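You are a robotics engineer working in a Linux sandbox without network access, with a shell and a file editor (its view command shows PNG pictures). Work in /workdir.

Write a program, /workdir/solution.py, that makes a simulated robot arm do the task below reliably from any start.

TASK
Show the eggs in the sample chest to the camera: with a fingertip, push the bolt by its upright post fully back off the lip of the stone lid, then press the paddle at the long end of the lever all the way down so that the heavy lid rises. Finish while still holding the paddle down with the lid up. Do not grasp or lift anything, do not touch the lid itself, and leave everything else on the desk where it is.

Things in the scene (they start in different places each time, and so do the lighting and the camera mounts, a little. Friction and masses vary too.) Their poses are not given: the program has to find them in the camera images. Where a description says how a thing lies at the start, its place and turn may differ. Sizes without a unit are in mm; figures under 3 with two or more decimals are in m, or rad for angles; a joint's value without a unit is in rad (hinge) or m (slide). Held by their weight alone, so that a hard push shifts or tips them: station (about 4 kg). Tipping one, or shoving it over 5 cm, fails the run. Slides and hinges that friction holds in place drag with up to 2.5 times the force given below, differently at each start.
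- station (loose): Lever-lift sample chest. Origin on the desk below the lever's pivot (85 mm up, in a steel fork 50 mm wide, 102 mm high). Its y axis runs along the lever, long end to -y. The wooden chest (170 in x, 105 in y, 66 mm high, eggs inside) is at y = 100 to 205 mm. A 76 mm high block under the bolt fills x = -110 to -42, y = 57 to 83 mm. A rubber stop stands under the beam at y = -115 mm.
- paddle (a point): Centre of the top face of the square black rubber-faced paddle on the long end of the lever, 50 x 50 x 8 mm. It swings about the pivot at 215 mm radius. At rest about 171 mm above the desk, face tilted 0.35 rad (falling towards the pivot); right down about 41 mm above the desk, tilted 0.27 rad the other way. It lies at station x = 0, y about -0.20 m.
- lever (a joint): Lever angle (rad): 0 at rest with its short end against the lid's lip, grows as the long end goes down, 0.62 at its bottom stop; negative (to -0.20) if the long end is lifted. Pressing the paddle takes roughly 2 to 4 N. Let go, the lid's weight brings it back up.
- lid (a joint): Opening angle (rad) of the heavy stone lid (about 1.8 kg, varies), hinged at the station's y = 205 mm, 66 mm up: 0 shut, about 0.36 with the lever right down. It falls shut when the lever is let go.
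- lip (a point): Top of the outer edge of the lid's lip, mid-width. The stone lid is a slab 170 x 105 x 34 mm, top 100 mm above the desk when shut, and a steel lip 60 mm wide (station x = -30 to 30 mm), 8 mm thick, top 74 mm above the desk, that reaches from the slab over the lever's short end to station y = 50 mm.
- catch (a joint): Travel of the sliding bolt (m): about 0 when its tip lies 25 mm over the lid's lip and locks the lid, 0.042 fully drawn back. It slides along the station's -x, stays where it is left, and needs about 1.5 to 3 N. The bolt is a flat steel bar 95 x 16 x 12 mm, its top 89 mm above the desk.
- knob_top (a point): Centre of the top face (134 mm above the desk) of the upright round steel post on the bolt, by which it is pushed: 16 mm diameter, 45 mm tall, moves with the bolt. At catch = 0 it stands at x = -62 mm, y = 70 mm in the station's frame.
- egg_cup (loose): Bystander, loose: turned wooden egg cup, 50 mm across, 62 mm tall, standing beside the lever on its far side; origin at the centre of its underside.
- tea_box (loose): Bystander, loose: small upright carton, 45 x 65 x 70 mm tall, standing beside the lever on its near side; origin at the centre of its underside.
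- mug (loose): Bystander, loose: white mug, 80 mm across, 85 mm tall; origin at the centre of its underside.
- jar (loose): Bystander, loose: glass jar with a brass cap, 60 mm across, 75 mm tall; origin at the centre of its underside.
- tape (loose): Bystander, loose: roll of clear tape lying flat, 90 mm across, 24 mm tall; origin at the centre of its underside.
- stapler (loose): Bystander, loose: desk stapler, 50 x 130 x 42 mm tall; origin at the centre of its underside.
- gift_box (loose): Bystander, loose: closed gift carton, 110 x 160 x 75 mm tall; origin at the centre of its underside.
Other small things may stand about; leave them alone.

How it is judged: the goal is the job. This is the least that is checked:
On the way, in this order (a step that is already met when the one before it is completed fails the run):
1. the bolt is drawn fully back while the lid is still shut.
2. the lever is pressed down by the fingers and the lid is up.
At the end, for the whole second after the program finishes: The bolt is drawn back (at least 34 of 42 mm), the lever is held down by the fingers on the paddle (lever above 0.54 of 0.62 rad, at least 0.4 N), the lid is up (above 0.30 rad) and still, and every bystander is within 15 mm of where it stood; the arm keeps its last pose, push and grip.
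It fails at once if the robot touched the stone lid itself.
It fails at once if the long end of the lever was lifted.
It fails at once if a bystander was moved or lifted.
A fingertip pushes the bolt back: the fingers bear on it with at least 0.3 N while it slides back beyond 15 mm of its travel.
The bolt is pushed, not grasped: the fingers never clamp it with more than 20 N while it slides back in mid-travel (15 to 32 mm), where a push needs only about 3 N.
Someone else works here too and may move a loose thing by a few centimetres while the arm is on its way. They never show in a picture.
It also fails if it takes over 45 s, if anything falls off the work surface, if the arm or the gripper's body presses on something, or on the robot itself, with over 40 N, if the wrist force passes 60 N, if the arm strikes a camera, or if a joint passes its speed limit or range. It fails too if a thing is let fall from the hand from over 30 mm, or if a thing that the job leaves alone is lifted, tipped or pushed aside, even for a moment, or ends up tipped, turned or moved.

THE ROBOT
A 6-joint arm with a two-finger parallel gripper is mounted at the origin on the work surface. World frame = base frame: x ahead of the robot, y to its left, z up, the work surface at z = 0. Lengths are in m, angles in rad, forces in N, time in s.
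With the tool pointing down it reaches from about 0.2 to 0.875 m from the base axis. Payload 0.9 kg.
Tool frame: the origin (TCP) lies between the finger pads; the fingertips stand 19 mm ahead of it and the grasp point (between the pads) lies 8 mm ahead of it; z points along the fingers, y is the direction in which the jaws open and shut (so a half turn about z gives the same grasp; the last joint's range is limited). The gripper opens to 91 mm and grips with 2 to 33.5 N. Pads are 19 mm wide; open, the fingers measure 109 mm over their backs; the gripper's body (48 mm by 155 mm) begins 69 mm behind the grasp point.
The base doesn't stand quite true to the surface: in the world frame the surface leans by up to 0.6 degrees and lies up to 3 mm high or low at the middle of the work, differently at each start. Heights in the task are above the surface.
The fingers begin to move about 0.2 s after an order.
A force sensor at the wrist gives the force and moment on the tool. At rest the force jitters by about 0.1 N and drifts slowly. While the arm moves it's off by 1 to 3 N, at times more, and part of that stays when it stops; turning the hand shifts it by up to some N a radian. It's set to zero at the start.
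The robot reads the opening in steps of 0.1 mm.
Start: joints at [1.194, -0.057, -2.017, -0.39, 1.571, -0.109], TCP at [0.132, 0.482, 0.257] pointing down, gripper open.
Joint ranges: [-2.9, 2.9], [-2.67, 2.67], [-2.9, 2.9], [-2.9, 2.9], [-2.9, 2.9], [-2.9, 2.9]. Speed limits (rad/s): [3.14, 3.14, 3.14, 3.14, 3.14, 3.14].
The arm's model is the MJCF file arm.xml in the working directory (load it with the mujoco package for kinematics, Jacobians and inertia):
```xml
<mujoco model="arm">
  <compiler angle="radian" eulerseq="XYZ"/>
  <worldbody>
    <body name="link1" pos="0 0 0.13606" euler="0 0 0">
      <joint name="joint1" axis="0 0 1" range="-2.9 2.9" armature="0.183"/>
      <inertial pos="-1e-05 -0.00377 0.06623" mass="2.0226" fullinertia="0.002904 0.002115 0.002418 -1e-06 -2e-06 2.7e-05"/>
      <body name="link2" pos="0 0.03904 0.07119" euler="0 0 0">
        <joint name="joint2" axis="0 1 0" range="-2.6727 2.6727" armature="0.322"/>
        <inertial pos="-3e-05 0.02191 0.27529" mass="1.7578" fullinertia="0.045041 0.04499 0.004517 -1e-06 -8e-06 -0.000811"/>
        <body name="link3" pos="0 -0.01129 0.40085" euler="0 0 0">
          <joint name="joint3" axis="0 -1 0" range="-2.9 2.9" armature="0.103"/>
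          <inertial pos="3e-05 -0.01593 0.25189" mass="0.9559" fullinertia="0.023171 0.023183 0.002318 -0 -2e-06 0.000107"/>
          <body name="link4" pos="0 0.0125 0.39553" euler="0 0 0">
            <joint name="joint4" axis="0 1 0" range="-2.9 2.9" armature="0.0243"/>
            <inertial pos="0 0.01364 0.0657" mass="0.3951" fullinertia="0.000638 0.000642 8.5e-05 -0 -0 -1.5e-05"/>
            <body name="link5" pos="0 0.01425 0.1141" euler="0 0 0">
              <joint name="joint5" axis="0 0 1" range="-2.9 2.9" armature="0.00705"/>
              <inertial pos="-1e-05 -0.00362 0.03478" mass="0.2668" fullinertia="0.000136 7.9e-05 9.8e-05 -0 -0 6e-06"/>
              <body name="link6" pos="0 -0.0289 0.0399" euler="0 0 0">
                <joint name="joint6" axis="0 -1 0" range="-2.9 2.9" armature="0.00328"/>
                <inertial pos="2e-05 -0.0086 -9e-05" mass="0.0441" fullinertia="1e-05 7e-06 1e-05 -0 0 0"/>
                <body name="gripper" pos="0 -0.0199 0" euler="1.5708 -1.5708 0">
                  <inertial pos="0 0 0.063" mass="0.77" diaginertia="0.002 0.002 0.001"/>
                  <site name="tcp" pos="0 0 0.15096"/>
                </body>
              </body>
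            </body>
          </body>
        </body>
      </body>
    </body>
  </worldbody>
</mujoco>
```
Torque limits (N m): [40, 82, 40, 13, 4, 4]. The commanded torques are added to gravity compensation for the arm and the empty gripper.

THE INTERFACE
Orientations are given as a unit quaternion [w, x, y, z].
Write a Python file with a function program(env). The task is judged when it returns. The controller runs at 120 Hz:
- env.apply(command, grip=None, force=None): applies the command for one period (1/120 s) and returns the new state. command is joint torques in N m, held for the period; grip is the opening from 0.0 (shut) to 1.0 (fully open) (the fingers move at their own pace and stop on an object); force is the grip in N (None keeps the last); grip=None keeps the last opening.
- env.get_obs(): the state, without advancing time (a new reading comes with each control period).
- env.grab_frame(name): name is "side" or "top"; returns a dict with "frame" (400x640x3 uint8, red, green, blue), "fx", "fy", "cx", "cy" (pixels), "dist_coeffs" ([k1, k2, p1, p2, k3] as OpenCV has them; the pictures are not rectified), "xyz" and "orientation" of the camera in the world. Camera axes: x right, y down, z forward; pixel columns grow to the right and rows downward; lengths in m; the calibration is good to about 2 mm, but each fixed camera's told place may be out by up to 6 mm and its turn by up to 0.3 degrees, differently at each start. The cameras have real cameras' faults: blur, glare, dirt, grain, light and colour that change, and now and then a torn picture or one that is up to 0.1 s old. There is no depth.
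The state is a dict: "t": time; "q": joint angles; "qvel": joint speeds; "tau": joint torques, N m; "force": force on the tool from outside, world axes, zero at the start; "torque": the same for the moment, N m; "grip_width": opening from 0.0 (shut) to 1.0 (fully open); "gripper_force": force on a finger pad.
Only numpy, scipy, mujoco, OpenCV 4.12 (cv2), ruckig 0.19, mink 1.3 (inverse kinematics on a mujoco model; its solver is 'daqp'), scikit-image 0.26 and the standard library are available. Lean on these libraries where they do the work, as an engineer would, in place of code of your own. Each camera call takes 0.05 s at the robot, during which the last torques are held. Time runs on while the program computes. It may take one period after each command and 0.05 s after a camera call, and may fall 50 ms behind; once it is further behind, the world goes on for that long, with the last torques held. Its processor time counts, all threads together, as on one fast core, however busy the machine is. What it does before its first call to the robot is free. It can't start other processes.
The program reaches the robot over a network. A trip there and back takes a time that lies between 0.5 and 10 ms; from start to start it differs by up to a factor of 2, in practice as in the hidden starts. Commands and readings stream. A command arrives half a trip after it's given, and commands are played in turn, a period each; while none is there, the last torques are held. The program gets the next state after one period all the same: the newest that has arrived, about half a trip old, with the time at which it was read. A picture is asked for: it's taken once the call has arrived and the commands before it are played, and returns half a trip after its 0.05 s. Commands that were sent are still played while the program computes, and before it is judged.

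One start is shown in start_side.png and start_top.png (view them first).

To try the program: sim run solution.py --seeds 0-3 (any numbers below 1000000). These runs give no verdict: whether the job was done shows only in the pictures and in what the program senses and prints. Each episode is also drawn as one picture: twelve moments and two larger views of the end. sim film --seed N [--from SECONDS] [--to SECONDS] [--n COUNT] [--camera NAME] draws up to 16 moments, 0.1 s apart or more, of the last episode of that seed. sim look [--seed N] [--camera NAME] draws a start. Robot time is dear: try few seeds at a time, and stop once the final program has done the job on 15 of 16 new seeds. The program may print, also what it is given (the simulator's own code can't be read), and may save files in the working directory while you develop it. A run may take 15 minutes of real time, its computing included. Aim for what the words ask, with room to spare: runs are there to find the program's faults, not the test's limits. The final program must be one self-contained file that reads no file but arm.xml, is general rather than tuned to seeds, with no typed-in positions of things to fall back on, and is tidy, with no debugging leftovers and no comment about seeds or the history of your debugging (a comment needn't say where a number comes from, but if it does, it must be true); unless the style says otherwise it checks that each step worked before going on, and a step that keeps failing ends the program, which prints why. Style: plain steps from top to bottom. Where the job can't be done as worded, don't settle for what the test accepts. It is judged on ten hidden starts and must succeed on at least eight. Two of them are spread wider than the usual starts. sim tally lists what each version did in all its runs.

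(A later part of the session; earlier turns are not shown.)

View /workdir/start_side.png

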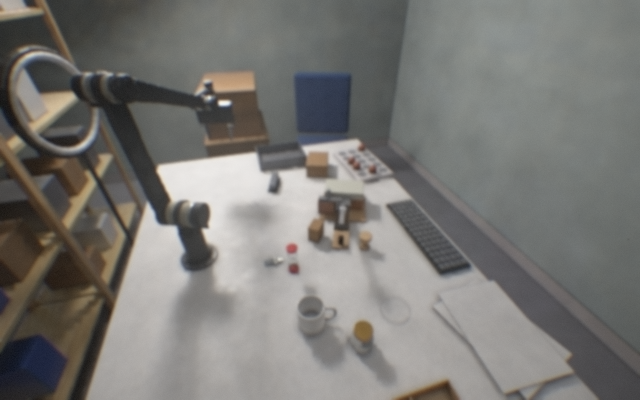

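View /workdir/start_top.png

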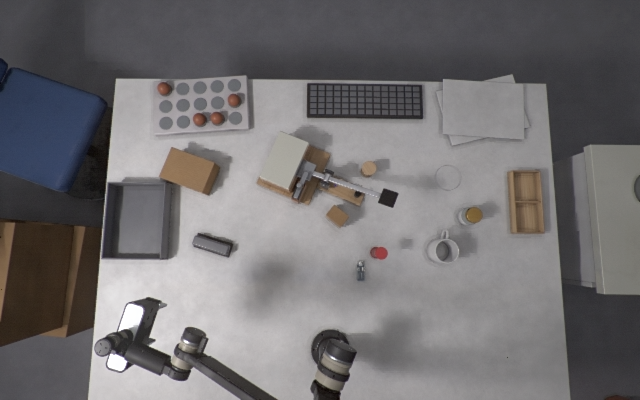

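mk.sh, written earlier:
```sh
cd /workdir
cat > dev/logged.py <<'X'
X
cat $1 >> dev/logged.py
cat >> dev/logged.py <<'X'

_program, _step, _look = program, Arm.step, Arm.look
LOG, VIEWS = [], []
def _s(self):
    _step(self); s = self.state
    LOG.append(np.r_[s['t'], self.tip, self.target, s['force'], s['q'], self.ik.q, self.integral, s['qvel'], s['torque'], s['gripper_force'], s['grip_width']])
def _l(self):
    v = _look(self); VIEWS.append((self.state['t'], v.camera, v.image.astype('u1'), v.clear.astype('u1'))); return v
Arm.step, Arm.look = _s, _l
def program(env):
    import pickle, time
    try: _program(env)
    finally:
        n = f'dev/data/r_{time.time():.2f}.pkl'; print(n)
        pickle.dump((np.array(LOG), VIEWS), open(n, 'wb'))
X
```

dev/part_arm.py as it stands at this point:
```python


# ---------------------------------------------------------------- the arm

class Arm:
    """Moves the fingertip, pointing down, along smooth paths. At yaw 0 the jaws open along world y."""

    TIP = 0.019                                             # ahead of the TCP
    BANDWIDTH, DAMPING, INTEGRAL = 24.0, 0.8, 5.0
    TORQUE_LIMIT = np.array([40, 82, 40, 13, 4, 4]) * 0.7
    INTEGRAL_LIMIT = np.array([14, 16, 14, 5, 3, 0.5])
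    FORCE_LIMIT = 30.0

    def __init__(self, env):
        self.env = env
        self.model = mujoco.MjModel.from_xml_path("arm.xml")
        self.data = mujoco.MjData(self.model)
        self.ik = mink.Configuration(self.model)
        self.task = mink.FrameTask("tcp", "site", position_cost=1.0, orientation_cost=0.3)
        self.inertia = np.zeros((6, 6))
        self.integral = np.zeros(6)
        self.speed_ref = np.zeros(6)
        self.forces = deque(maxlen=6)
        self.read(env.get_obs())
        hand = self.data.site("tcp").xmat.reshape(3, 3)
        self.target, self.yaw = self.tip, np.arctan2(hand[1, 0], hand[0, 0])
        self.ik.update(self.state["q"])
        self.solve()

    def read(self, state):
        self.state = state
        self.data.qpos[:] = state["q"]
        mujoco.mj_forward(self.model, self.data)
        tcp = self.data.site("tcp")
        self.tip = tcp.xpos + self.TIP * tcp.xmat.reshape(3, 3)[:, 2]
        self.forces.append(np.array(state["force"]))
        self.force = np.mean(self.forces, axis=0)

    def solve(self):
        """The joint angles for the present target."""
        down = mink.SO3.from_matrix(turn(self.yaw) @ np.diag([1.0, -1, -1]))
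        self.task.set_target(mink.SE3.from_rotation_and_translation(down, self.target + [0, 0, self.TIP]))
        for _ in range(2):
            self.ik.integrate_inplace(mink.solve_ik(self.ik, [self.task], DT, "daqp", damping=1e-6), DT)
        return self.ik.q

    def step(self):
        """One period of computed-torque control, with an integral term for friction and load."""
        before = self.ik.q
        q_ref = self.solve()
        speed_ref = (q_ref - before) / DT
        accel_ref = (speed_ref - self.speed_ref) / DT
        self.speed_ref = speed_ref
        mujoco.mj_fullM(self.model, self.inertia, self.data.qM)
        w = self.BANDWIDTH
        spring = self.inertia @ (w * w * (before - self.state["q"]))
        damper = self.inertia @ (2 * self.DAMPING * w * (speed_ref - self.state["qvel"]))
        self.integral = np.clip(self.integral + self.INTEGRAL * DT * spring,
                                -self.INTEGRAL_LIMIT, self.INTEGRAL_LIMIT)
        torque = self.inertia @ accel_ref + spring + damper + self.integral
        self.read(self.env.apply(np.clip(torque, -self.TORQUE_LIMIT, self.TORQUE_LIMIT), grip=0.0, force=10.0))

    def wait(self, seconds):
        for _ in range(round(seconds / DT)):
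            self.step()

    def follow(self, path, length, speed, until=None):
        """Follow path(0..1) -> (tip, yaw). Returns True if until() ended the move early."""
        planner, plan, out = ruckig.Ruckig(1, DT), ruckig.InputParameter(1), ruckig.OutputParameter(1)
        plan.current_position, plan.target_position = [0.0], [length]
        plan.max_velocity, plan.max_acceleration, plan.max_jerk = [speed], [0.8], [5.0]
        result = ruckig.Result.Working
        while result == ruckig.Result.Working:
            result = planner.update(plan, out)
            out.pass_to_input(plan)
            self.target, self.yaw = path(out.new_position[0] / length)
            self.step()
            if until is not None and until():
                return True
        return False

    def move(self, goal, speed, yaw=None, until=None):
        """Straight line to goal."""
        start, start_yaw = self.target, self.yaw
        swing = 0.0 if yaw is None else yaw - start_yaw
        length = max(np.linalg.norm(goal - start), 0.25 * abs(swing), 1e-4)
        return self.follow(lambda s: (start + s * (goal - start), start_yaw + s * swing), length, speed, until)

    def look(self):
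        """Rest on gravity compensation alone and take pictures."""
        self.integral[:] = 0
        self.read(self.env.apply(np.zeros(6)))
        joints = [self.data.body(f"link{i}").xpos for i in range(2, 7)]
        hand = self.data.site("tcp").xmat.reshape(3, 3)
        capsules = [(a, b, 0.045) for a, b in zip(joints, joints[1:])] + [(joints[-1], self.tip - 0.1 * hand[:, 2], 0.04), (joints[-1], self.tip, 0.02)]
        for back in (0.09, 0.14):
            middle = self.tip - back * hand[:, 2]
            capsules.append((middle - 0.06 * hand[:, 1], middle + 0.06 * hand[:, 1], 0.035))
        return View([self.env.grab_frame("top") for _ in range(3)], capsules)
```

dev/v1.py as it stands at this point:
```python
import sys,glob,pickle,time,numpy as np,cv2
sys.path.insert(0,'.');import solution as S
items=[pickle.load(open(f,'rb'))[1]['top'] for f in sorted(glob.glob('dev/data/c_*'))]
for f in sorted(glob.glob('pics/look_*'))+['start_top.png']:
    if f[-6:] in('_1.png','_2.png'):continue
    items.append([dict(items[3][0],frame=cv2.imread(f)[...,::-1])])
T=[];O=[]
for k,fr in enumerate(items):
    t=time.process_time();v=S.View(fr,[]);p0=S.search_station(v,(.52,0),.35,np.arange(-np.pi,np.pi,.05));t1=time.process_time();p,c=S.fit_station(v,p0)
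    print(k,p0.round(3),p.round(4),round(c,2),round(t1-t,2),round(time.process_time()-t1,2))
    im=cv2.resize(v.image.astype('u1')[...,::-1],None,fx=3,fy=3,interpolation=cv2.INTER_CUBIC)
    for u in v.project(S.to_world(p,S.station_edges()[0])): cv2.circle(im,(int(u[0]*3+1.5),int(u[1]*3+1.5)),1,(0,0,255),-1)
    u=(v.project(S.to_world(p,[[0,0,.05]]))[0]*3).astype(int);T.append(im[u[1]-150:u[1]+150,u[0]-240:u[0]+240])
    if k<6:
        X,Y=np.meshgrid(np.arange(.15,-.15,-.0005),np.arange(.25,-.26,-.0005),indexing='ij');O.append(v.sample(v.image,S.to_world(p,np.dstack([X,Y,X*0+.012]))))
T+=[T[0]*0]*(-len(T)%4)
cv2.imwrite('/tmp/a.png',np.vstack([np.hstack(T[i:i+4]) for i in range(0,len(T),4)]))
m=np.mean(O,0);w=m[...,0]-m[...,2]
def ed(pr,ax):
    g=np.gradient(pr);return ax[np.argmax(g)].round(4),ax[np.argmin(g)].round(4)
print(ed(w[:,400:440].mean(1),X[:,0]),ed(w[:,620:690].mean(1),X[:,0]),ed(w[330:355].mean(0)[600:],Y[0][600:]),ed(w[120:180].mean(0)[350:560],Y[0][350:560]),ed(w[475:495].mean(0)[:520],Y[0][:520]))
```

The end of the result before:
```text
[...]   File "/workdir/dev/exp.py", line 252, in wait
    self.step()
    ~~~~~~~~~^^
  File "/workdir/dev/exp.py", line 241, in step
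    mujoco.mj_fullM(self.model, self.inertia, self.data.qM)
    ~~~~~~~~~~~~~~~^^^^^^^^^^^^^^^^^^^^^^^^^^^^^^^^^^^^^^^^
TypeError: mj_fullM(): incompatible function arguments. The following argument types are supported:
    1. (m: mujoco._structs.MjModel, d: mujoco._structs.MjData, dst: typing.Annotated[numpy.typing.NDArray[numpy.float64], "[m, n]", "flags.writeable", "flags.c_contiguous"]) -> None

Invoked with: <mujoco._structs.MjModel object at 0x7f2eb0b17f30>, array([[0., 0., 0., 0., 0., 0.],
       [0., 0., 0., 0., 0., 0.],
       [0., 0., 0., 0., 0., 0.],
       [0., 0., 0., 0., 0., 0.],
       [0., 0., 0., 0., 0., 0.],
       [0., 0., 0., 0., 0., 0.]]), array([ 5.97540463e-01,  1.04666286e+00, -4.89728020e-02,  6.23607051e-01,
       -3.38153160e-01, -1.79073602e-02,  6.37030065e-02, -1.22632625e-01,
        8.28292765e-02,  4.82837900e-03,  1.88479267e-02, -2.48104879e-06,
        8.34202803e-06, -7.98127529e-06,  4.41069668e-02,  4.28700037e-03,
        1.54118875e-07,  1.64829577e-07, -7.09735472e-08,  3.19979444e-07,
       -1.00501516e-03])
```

```bash
cd /workdir; sed -i 's/mj_fullM(self.model, self.inertia, self.data.qM)/mj_fullM(self.model, self.data, self.inertia)/' dev/part_arm.py; sed -i 's/^    yaw = pose.*/    yaw = pose[2]/' dev/part_task.py
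cat dev/part_vision.py dev/part_arm.py dev/part_task.py > dev/exp.py; sh dev/mk.sh dev/exp.py
python - <<'E'
import sys;sys.path.insert(0,'dev')
import exp,numpy as np,time
class E:
    def get_obs(s): return dict(t=0,q=np.array([1.194,-0.057,-2.017,-0.39,1.571,-0.109]),qvel=np.zeros(6),force=np.zeros(3))
    def apply(s,*a,**k): return s.get_obs()
a=exp.Arm(E());t=time.time();a.wait(1);print(time.time()-t)
import mujoco;print(mujoco.__version__,a.inertia.round(3))
try: import matplotlib;print('mpl')
except Exception as e: print(e)
E
sim run dev/logged.py --seeds 0
```

```text
0.13864970207214355
3.10.0 [[ 5.980e-01 -4.900e-02 -1.800e-02  5.000e-03  4.400e-02 -1.000e-03]
 [-4.900e-02  1.047e+00 -3.380e-01  8.300e-02 -0.000e+00  0.000e+00]
 [-1.800e-02 -3.380e-01  6.240e-01 -1.230e-01  0.000e+00 -0.000e+00]
 [ 5.000e-03  8.300e-02 -1.230e-01  6.400e-02 -0.000e+00  0.000e+00]
 [ 4.400e-02 -0.000e+00  0.000e+00 -0.000e+00  1.900e-02  0.000e+00]
 [-1.000e-03  0.000e+00 -0.000e+00  0.000e+00  0.000e+00  4.000e-03]]
No module named 'matplotlib'
seed 0: ran (25.28 s, 0.05 s of it while the program computed)
  peaks (forces smoothed over 0.04 s; joint_speed as a share of its limit): {'wrist_N': 26.94, 'joint_speed': 0.25}
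  printed:
    pose [ 0.58818242  0.09637563 -0.01722036] 3.2402894 1.3033987947830954 0.2167
    relook [ 0.58823443  0.09502484 -0.01675064] [ 0.0001 -0.0014  0.0005] 3.7922518
    down 5.1 [-61.6  30.  117.1] [ 1.1 -1.2 -0.3]
    True
    probe 6.89 [-61.1  58.5 116.8] [ 1.1 -5.3  0.5]
    behind 9.35 [-22.2  76.1 117. ] [ 1.1 -1.2 -0.3]
    False
    stop 13.62 [-124.2   74.6  118. ] [ 9.1 -1.2  1.9]
    relook [ 0.55534828  0.09605638 -0.03662376] [-0.0329  0.001  -0.0199] 2.3252022
    over 17.84 [  -0.3 -197.4  220. ] [ 1.  -1.1 -0.3]
    True
    touch 19.52 [ 1.000e-01 -1.976e+02  1.725e+02] [ 0.3 -1.1  1.8]
    True
    bottom 22.98 [   2.4 -210.    43.7] [-4.  -0.1 10.9]
    end 23.98 [   3.6 -210.    42.9] [-3.2  0.4 26.7]
    dev/data/r_1799217042.19.pkl
seed 0 drawn, picture: /workdir/pics/film_7_0.png
1 run
```

View /workdir/pics/film_7_0.png

```bash
cd /workdir; cat > dev/plot.py <<'E'
import sys,pickle,numpy as np,cv2,glob
f=sys.argv[1] if len(sys.argv)>1 else sorted(glob.glob('dev/data/r_*'))[-1]
L,V=pickle.load(open(f,'rb'));t=L[:,0]
C=[(0,0,255),(0,150,0),(255,0,0),(0,150,200),(200,0,200),(100,100,100)]
def pl(Y,name):
    im=np.full((240,1900,3),255,'u1');lo,hi=Y.min(),Y.max();y=lambda v:230-220*(v-lo)/(hi-lo);x=lambda v:50+1840*v/t[-1]
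    for s in range(int(t[-1])+1): cv2.line(im,(int(x(s)),0),(int(x(s)),240),(225,)*3);cv2.putText(im,str(s),(int(x(s)),238),0,.4,0)
    st=10**np.floor(np.log10((hi-lo)/3));st*=2 if (hi-lo)/st>12 else 1
    for v in np.arange(np.ceil(lo/st)*st,hi,st): cv2.line(im,(50,int(y(v))),(1900,int(y(v))),(225,)*3);cv2.putText(im,f'{v:.3g}',(0,int(y(v))),0,.4,0)
    for i in range(Y.shape[1]): cv2.polylines(im,[np.c_[x(t),y(Y[:,i])].astype('i4')],0,C[i])
    cv2.putText(im,name,(60,20),0,.6,0);return im
cv2.imwrite('/tmp/a.png',np.vstack([pl(L[:,1:4]*1e3,'tip'),pl((L[:,1:4]-L[:,4:7])*1e3,'err'),pl(L[:,7:10],'F'),pl(L[:,22:28],'I'),pl((L[:,10:16]-L[:,16:22])*1e3,'qerr')]))
T=[cv2.resize((v[2]*(.6+.4*v[3][...,None])).astype('u1')[60:300,190:450,::-1],None,fx=2.5,fy=2.5,interpolation=cv2.INTER_CUBIC) for v in V]
T+=[T[0]*0]*(-len(T)%3)
cv2.imwrite('/tmp/b.png',np.vstack([np.hstack(T[i:i+3]) for i in range(0,len(T),3)]))
E
python dev/plot.py
```

View /tmp/a.png

View /tmp/b.png

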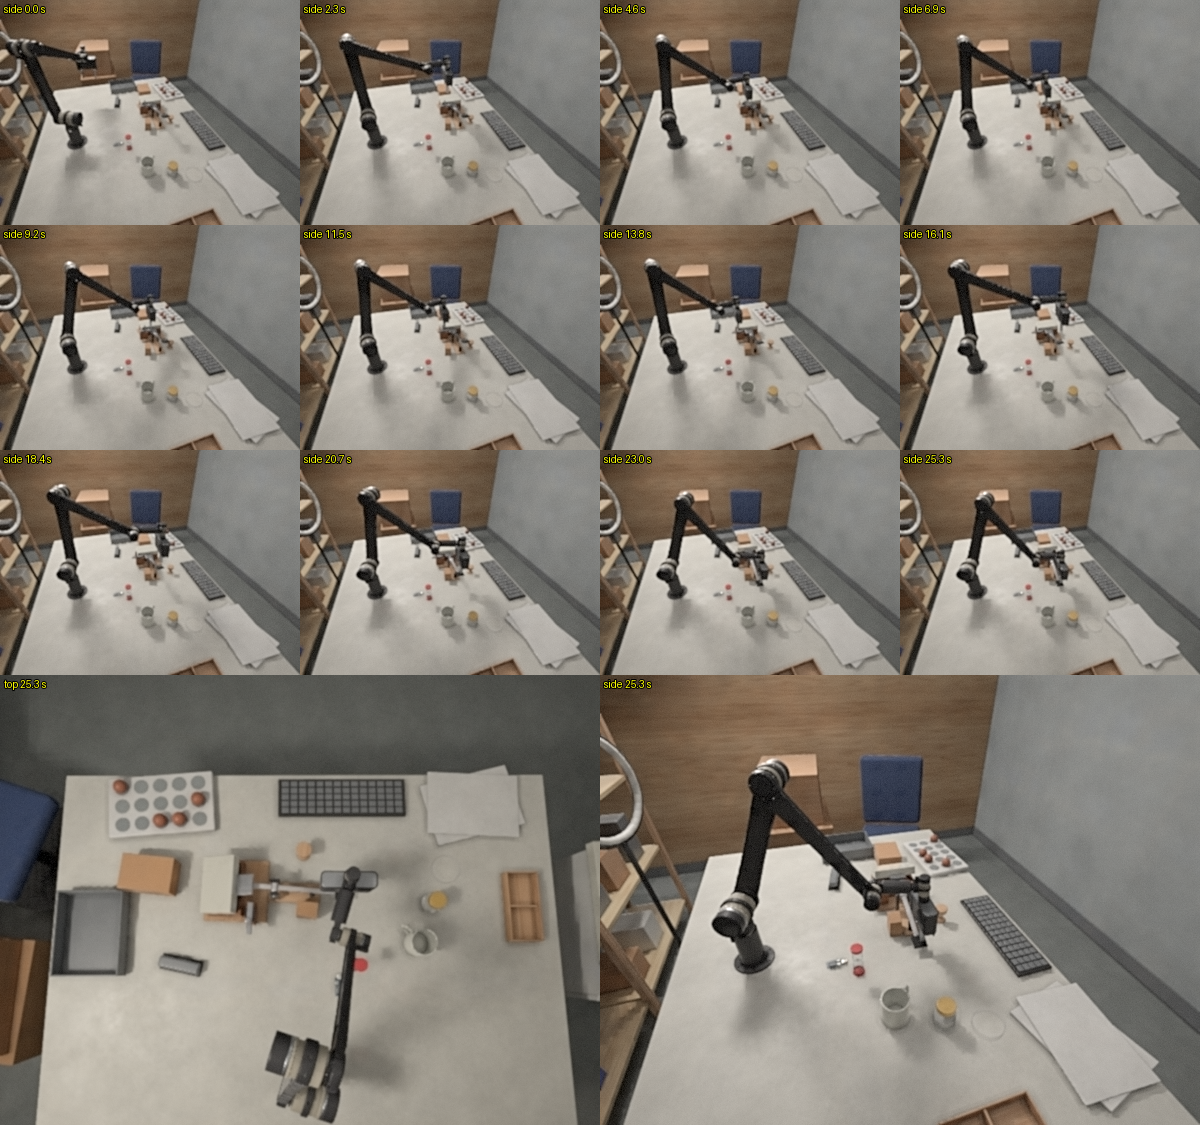

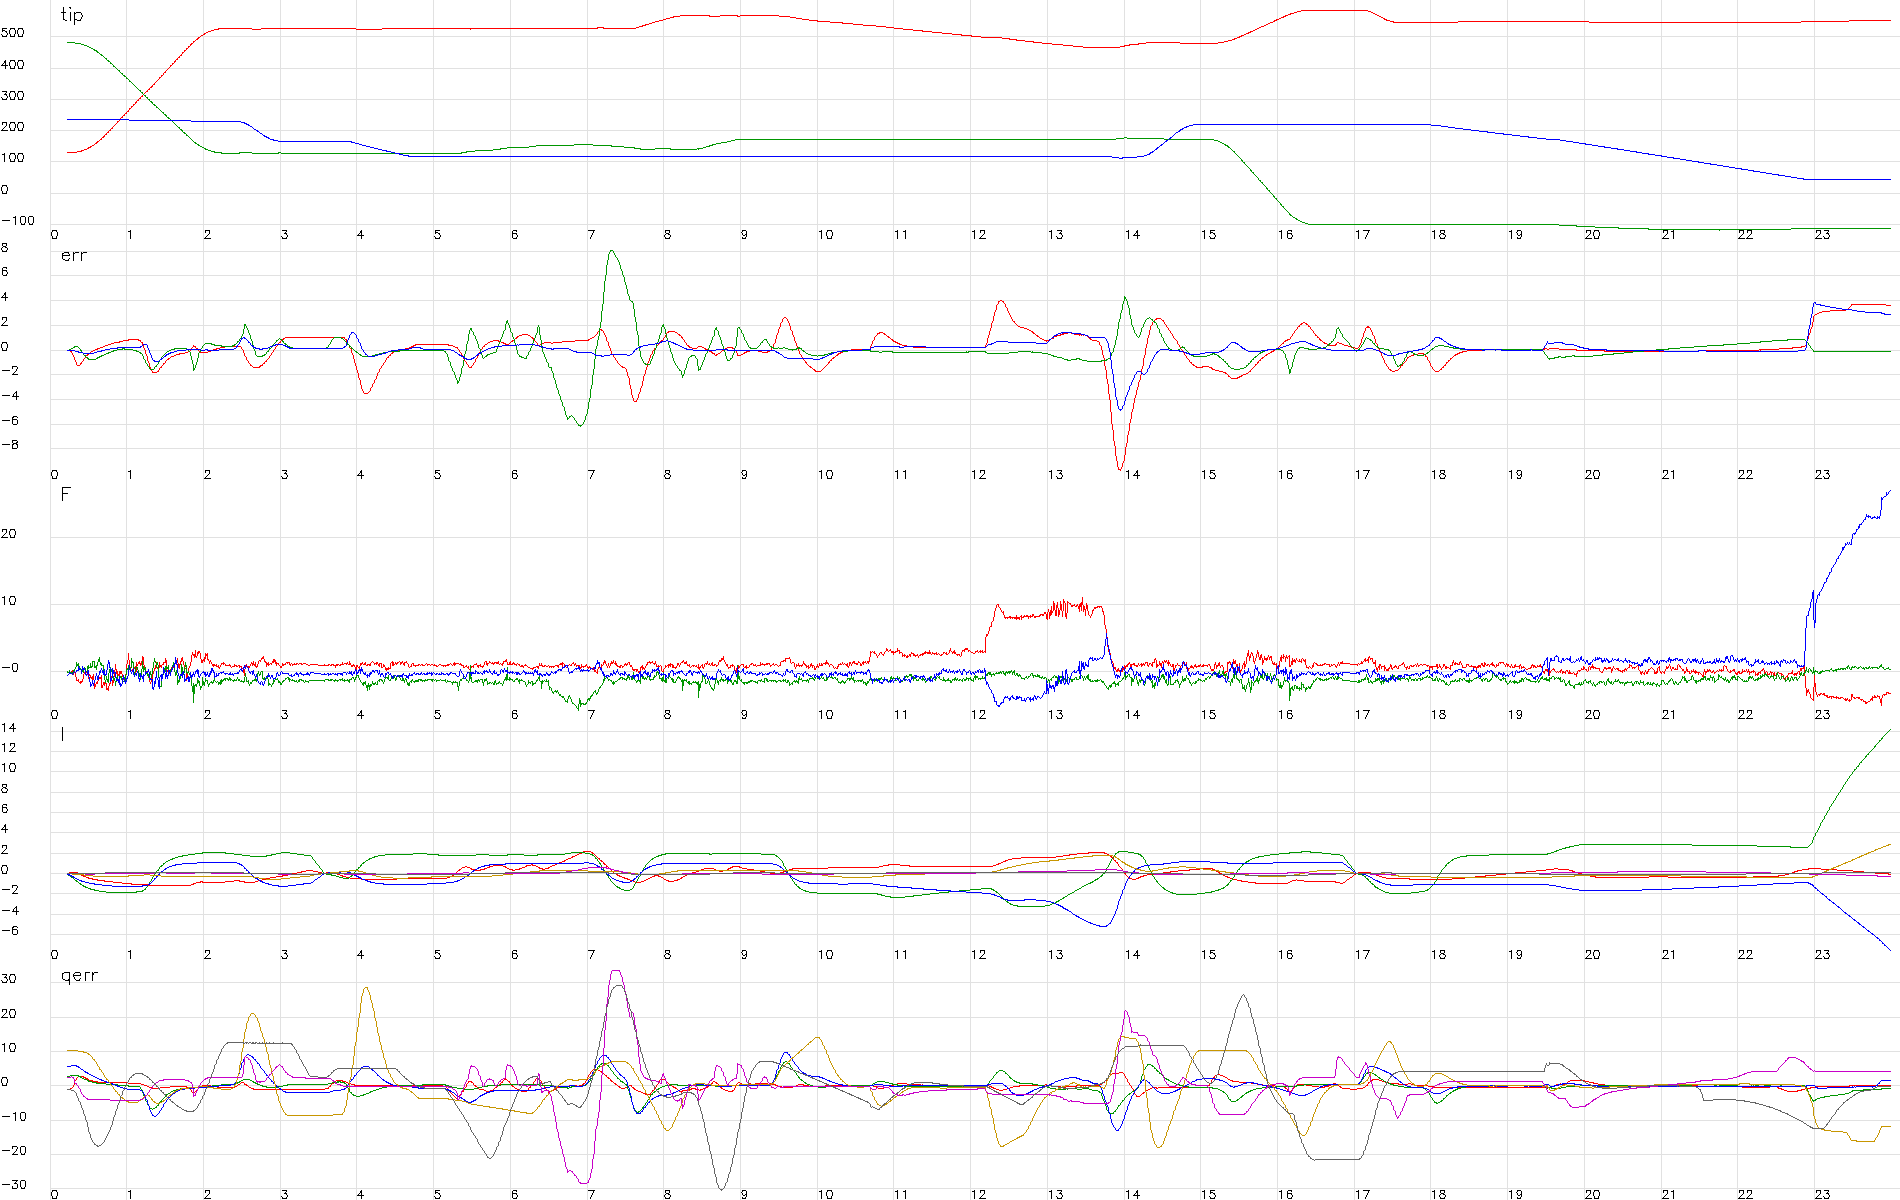

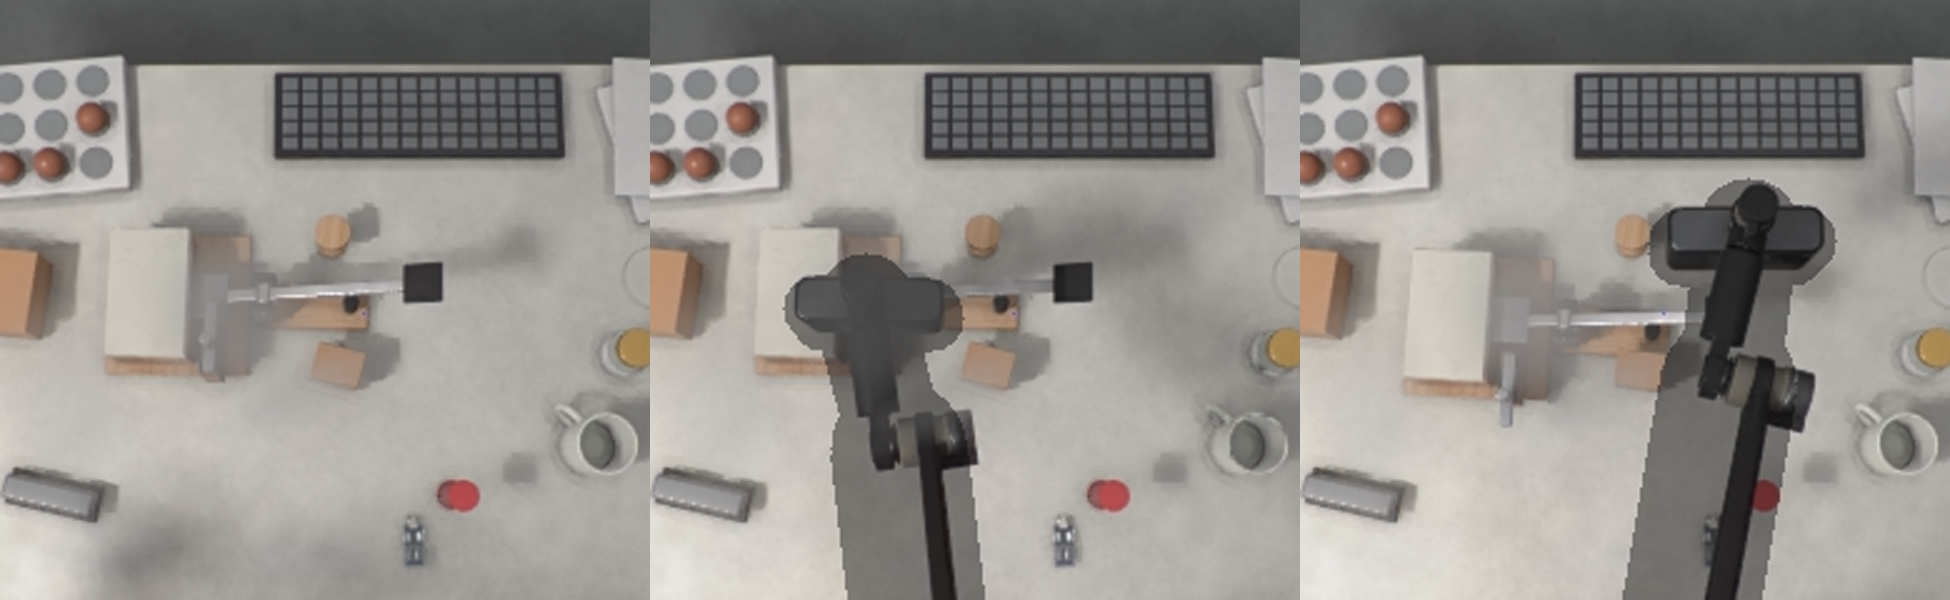

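```bash
cd /workdir; sim film --seed 0 --from 10.5 --to 13.5 --n 4 --camera x; sim film --seed 0 --from 10.5 --to 13.5 --n 4; python - <<'E'
import pickle,glob,numpy as np,sys
sys.path.insert(0,'dev');import exp as S
np.set_printoptions(suppress=True,linewidth=160)
L,V=pickle.load(open(sorted(glob.glob('dev/data/r_*'))[-1],'rb'))
p=[0.58823443,0.09502484,-0.01675064]
for a,b in((6.1,7.3),(10.4,10.9),(12,12.6),(19.3,19.7),(22.7,23.1)):
  for r in L[(L[:,0]>a)&(L[:,0]<b)][::5]: print(round(r[0],2),(S.to_station(p,r[1:4])*1e3).round(1),r[7:10].round(1),r[34:37].round(2),r[37:].round(3))
  print()
E
```

```bash
cd /workdir; cat > dev/vis.py <<'E'
import sys;sys.path.insert(0,'dev')
import exp as S,numpy as np,mink,mujoco
from scipy.spatial.transform import Rotation as Ro
m=mujoco.MjModel.from_xml_path('arm.xml');c=mink.Configuration(m);task=mink.FrameTask('tcp','site',1,.3)
cam=np.array([.23,-.84,.81]);rng=np.random.default_rng(0)
poses=[(rng.uniform(.48,.62),rng.uniform(-.08,.2),rng.uniform(-.5,.55)) for _ in range(60)]
for lx in (0,.27,.4,.5,.6):
 for ly in (-.3,0,.3):
  res=[];Q=[]
  for p in poses:
    R=S.turn(p[2])@Ro.from_euler('xy',[lx,ly]).as_matrix()@S.turn(np.pi/2)@np.diag([1.,-1,-1]);tip=S.to_world(p,S.paddle_centre(.62))
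    c.update(np.array([0,.3,-2,-.7,1.57,-1.5]));task.set_target(mink.SE3.from_rotation_and_translation(mink.SO3.from_matrix(R),tip-.019*R[:,2]))
    for _ in range(12): c.integrate_inplace(mink.solve_ik(c,[task],1,'daqp',damping=1e-4),1)
    J=[c.data.body(f'link{i}').xpos.copy() for i in range(2,7)];Q.append(c.q)
    caps=[(J[1],J[2],.022),(J[2],J[2],.045),(J[2],J[3],.03),(J[4]-.065*R[:,2],tip-.1*R[:,2],.025),(tip-.125*R[:,2]-.05*R[:,1],tip-.125*R[:,2]+.05*R[:,1],.035)]
    ok=[]
    for e in S.to_world(p,[(x,.13,.06) for x in np.linspace(-.06,.06,9)]):
        d=(cam-e)/np.linalg.norm(cam-e)
        ok.append(all(np.linalg.norm(np.cross(np.linspace(a,b,30)-e,d),axis=1).min()>r for a,b,r in caps))
    res.append(np.mean(ok))
  print(lx,ly,np.round(np.percentile(res,[0,10,50]),2),np.round(np.mean(res),2),np.min(Q,0).round(1),np.max(Q,0).round(1))
E
python dev/vis.py
```

```text
picture: /workdir/pics/part_0_0.png
6.11 [-60.9  48.6 117.4] [ 1.1 -1.3 -0.1] [-0.05 -0.03 -0.01] [0.    0.006]
6.15 [-60.8  49.2 117.4] [ 1.  -1.3 -0.2] [-0.06 -0.02 -0.01] [0.    0.006]
6.19 [-60.7  49.9 117.4] [ 1.  -1.6 -0.4] [-0.05 -0.03  0.01] [0.    0.006]
6.23 [-60.8  51.1 117.4] [ 0.6 -1.7 -0.1] [-0.06 -0.03 -0.03] [0.    0.006]
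6.28 [-60.9  52.5 117.4] [ 0.6 -1.4 -0.2] [-0.05 -0.05 -0.01] [0.    0.006]
6.32 [-61.2  53.9 117.4] [ 0.6 -1.8  0. ] [-0.06 -0.03 -0.  ] [0.    0.006]
6.36 [-61.6  55.6 117.3] [ 0.9 -1.3 -0.3] [-0.07 -0.02 -0.01] [0.015 0.006]
6.4 [-61.5  55.3 117.3] [ 0.9 -1.4 -0.6] [-0.05 -0.04 -0.01] [0.    0.006]
6.44 [-61.4  55.3 117.2] [ 0.9 -1.2 -0.5] [-0.06 -0.02 -0.  ] [0.    0.006]
6.48 [-61.4  55.4 117.1] [ 0.8 -1.4 -0.3] [-0.05 -0.04  0.  ] [0.    0.006]
6.52 [-61.4  55.9 117.1] [ 0.8 -2.4 -0.3] [-0.19 -0.03 -0.01] [0.425 0.006]
6.57 [-61.4  56.  117.1] [ 0.8 -3.2 -0.2] [-0.28 -0.05  0.  ] [0.673 0.006]
6.61 [-61.3  56.  117.1] [ 1.  -2.9 -0. ] [-0.34 -0.03 -0.  ] [0.863 0.006]
6.65 [-61.3  56.  117.1] [ 1.1 -3.5  0.2] [-0.4  -0.02  0.02] [1.061 0.006]
6.69 [-61.3  56.  117.1] [ 1.2 -3.7  0.7] [-0.47  0.03  0.02] [1.278 0.006]
6.73 [-61.2  56.1 117.1] [ 0.7 -4.4  0.9] [-0.55  0.05  0.02] [1.527 0.006]
6.78 [-61.2  56.9 117.1] [ 1.1 -3.5 -0.2] [-0.39 -0.05  0.01] [1.156 0.006]
6.82 [-61.2  57.7 116.9] [ 1.2 -4.6 -0.1] [-0.61 -0.03  0.  ] [1.677 0.006]
6.86 [-61.2  58.2 116.9] [ 0.9 -5.2  0.4] [-0.69 -0.01  0.  ] [1.883 0.006]
6.9 [-61.1  58.5 116.8] [ 0.9 -3.9  0.6] [-0.59 -0.03  0.02] [1.879 0.006]
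6.94 [-61.1  58.5 116.8] [ 0.9 -4.7  0.1] [-0.66 -0.01  0.02] [1.787 0.006]
6.98 [-61.1  58.4 116.8] [ 0.8 -4.8  0.3] [-0.66 -0.    0.02] [1.772 0.006]
7.02 [-61.1  58.3 116.8] [ 0.7 -3.9  0.1] [-0.52  0.04  0.02] [1.362 0.006]
7.07 [-61.   58.  116.7] [ 0.3 -3.5  0.5] [-0.45  0.07  0.  ] [1.141 0.006]
7.11 [-60.8  57.7 116.6] [ 0.1 -2.7  0.5] [-0.37  0.09  0.01] [0.918 0.006]
7.15 [-60.5  56.6 116.5] [ 0.7 -2.8  1.2] [-0.39  0.09  0.02] [0.871 0.006]
7.19 [-60.4  56.1 116.5] [ 1.2 -2.   0.5] [-0.19 -0.02 -0.01] [0.407 0.006]
7.23 [-60.8  56.  116.5] [ 1.4 -0.7 -0.5] [-0.07 -0.07 -0.02] [0.039 0.006]
7.28 [-61.5  55.7 116.6] [ 1.1 -1.3 -0.7] [-0.04 -0.04 -0.02] [0.    0.006]

10.41 [-46.7  75.4 117. ] [ 0.6 -1.  -0.1] [-0.04 -0.03 -0.01] [0.    0.006]
10.45 [-47.7  75.4 117. ] [ 1.  -0.8 -0.6] [-0.04 -0.05 -0.02] [0.    0.006]
10.49 [-48.7  75.4 117. ] [ 1.3 -1.6 -0.4] [-0.04 -0.04 -0.02] [0.    0.006]
10.53 [-49.8  75.4 117. ] [ 1.4 -1.3 -0.1] [-0.06 -0.04 -0.01] [0.    0.006]
10.58 [-50.8  75.4 117. ] [ 0.9 -1.4  0. ] [-0.05 -0.02 -0.02] [0.    0.006]
10.62 [-51.8  75.4 117. ] [ 1.3 -1.5 -0.2] [-0.06 -0.03 -0.02] [0.    0.006]
10.66 [-52.9  75.4 117. ] [ 1.6 -1.8  0. ] [-0.04 -0.04 -0.01] [0.    0.006]
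10.7 [-53.7  75.4 117.1] [ 3.  -1.1 -0.6] [ 0.   -0.29 -0.02] [0.759 0.006]
10.74 [-54.1  75.3 117.3] [ 3.  -1.4 -0.9] [ 0.02 -0.32 -0.01] [0.807 0.006]
10.78 [-54.8  75.3 117.3] [ 2.3 -1.4 -1.3] [ 0.02 -0.34  0.  ] [0.822 0.006]
10.82 [-55.7  75.3 117.3] [ 2.8 -1.1 -1.6] [ 0.1  -0.35 -0.01] [0.82  0.006]
10.87 [-56.8  75.3 117.3] [ 2.5 -1.2 -1.3] [-0.   -0.35 -0.01] [0.839 0.006]

12.01 [-86.5  75.3 117.2] [ 2.9 -1.3 -0.4] [ 0.03 -0.33 -0.02] [0.822 0.006]
12.05 [-87.5  75.3 117.2] [ 2.7 -0.8 -0.3] [ 0.01 -0.33 -0.01] [0.82  0.006]
12.09 [-88.6  75.3 117.2] [ 3.3 -0.7  0.1] [ 0.01 -0.33 -0.01] [0.819 0.006]
12.13 [-89.6  75.3 117.2] [ 2.9 -1.  -0.1] [ 0.01 -0.34 -0.  ] [0.818 0.006]
12.18 [-90.7  75.3 117.2] [ 3.  -1.   0.1] [ 0.01 -0.33 -0.01] [0.818 0.006]
12.22 [-91.2  75.2 117.3] [ 5.4 -0.2 -1.5] [ 0.12 -0.81  0.01] [2.054 0.006]
12.26 [-91.3  75.2 117.5] [ 6.8 -0.2 -2.6] [ 0.07 -1.04  0.01] [2.748 0.006]
12.3 [-91.4  75.2 117.6] [ 7.9 -0.3 -3.8] [ 0.09 -1.3   0.02] [3.441 0.006]
12.34 [-91.5  75.2 117.7] [ 9.8 -0.2 -4.7] [ 0.12 -1.55  0.02] [4.12  0.006]
12.38 [-92.   75.2 117.7] [ 9.5  0.  -4.7] [ 0.12 -1.55  0.03] [4.091 0.006]
12.42 [-93.2  75.2 117.7] [ 9.   0.  -4.5] [ 0.1  -1.47  0.01] [3.938 0.006]
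12.47 [-94.7  75.2 117.7] [ 8.1  0.1 -3.8] [ 0.08 -1.35  0.01] [3.609 0.006]
12.51 [-96.3  75.3 117.6] [ 8.1  0.1 -4.3] [ 0.05 -1.3   0.01] [3.484 0.006]
12.55 [-97.8  75.3 117.6] [ 8.  -0.3 -3.5] [ 0.03 -1.29  0.01] [3.433 0.006]
12.59 [-99.2  75.3 117.6] [ 7.8 -0.4 -4. ] [ 0.06 -1.27 -0.  ] [3.417 0.006]

19.31 [ -36.8 -196.5  178.3] [ 0.7 -1.4 -0.3] [-0.05 -0.05 -0.01] [0.    0.006]
19.35 [ -36.8 -196.5  177.1] [ 1.  -1.5 -0.9] [-0.04 -0.04 -0.  ] [0.    0.006]
19.39 [ -36.8 -196.5  175.8] [ 0.9 -1.1 -0.6] [-0.05 -0.03 -0.01] [0.    0.006]
19.43 [ -36.8 -196.5  174.6] [ 0.8 -1.  -0.2] [-0.04 -0.02 -0.  ] [0.    0.006]
19.48 [ -36.7 -196.7  173.5] [-0.  -1.1  1.2] [-0.01  0.14 -0.02] [0.881 0.006]
19.52 [ -36.7 -197.   172.7] [ 0.3 -1.1  2.1] [-0.02  0.11 -0.02] [0.907 0.006]
19.56 [ -36.7 -197.2  172.3] [ 0.1 -1.   2. ] [ 0.01  0.22 -0.01] [0.872 0.006]
19.6 [ -36.7 -197.3  172.1] [ 0.5 -0.7  1.7] [-0.    0.12 -0.  ] [0.914 0.006]
19.64 [ -36.7 -197.6  171.3] [-0.  -0.8  2.3] [-0.1   0.17 -0.  ] [0.948 0.006]
19.68 [ -36.7 -198.1  169.9] [-0.  -0.9  1.5] [-0.11  0.15 -0.01] [0.935 0.006]

22.71 [ -37.  -210.7   50.8] [ 0.3 -0.8  1.4] [ 0.03  0.19 -0.01] [0.663 0.006]
22.75 [ -36.9 -210.4   49.1] [-0.2 -0.8  1.4] [ 0.01  0.18 -0.01] [0.654 0.006]
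22.79 [ -36.9 -210.1   47.5] [ 0.  -1.   0.9] [0.01 0.17 0.01] [0.643 0.006]
22.83 [ -36.9 -209.8   45.9] [ 0.5 -0.4  1. ] [ 0.03  0.16 -0.  ] [0.632 0.006]
22.88 [ -36.8 -209.5   44.3] [ 0.3 -0.2  1.1] [ 0.01  0.16 -0.01] [0.87  0.006]
22.92 [ -36.1 -209.5   43.9] [-2.6 -0.1  8.4] [0.17 0.64 0.02] [3.693 0.006]
22.96 [ -35.3 -209.5   43.8] [-4.   0.2 10.5] [0.22 0.76 0.01] [5.213 0.006]
23.0 [ -34.3 -209.6   43.9] [-0.5 -0.4  6.6] [0.2  0.33 0.01] [2.792 0.006]
23.04 [ -34.1 -209.6   43.8] [-3.5 -0.  11.3] [0.26 0.8  0.01] [5.32  0.006]
23.08 [ -34.  -209.6   43.7] [-3.4  0.  12. ] [0.25 0.74 0.02] [5.7   0.006]

refused: cameras: side, top
```

```text
0 -0.3 [0.44 0.44 0.78] 0.77 [-0.6  0.3 -2.7 -1.7  1.4 -2.5] [-0.   0.7 -1.7 -1.   1.8 -1.1]
0 0 [0.   0.   0.44] 0.42 [-0.6  0.1 -2.5 -1.1  1.6 -2.4] [-0.1  0.7 -1.5 -0.7  1.6 -1.2]
0 0.3 [0.   0.   0.67] 0.55 [-0.5  0.1 -2.3 -0.6  1.4 -2.3] [-0.   0.8 -1.3 -0.3  1.7 -1.2]
0.27 -0.3 [0.44 0.44 1.  ] 0.84 [-0.7  0.3 -2.7 -1.8  1.7 -2.6] [-0.2  0.7 -1.5 -0.6  2.  -1.3]
0.27 0 [0.11 0.22 1.  ] 0.77 [-0.7  0.1 -2.6 -1.2  1.7 -2.5] [-0.1  0.8 -1.3 -0.3  1.8 -1.3]
0.27 0.3 [0.   0.32 1.  ] 0.81 [-0.6  0.1 -2.4 -0.7  1.5 -2.4] [-0.1  0.9 -1.1 -0.   1.9 -1.3]
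0.4 -0.3 [0.33 0.44 1.  ] 0.84 [-0.8  0.3 -2.7 -1.8  1.9 -2.7] [-0.2  0.8 -1.4 -0.5  2.1 -1.3]
0.4 0 [0.11 0.33 1.  ] 0.82 [-0.7  0.1 -2.6 -1.2  1.8 -2.5] [-0.2  0.8 -1.2 -0.2  2.  -1.3]
0.4 0.3 [0.   0.43 1.  ] 0.83 [-0.7  0.1 -2.4 -0.7  1.6 -2.4] [-0.1  1.  -1.   0.1  2.  -1.4]
0.5 -0.3 [0.33 0.44 1.  ] 0.83 [-0.8  0.3 -2.7 -1.8  2.  -2.7] [-0.2  0.8 -1.3 -0.3  2.1 -1.4]
0.5 0 [0.22 0.43 1.  ] 0.85 [-0.8  0.1 -2.6 -1.2  1.9 -2.6] [-0.2  0.9 -1.1 -0.   2.1 -1.4]
0.5 0.3 [0.11 0.54 1.  ] 0.89 [-0.7  0.1 -2.4 -0.8  1.7 -2.4] [-0.1  1.  -0.9  0.3  2.1 -1.4]
0.6 -0.3 [0.33 0.44 1.  ] 0.84 [-0.9  0.3 -2.7 -1.8  2.1 -2.8] [-0.2  0.9 -1.2 -0.1  2.2 -1.4]
0.6 0 [0.22 0.44 1.  ] 0.85 [-0.8  0.2 -2.6 -1.3  1.9 -2.6] [-0.2  0.9 -1.   0.1  2.2 -1.4]
0.6 0.3 [0.22 0.54 1.  ] 0.9 [-0.8  0.2 -2.4 -0.8  1.7 -2.4] [-0.2  1.1 -0.8  0.4  2.2 -1.4]
```

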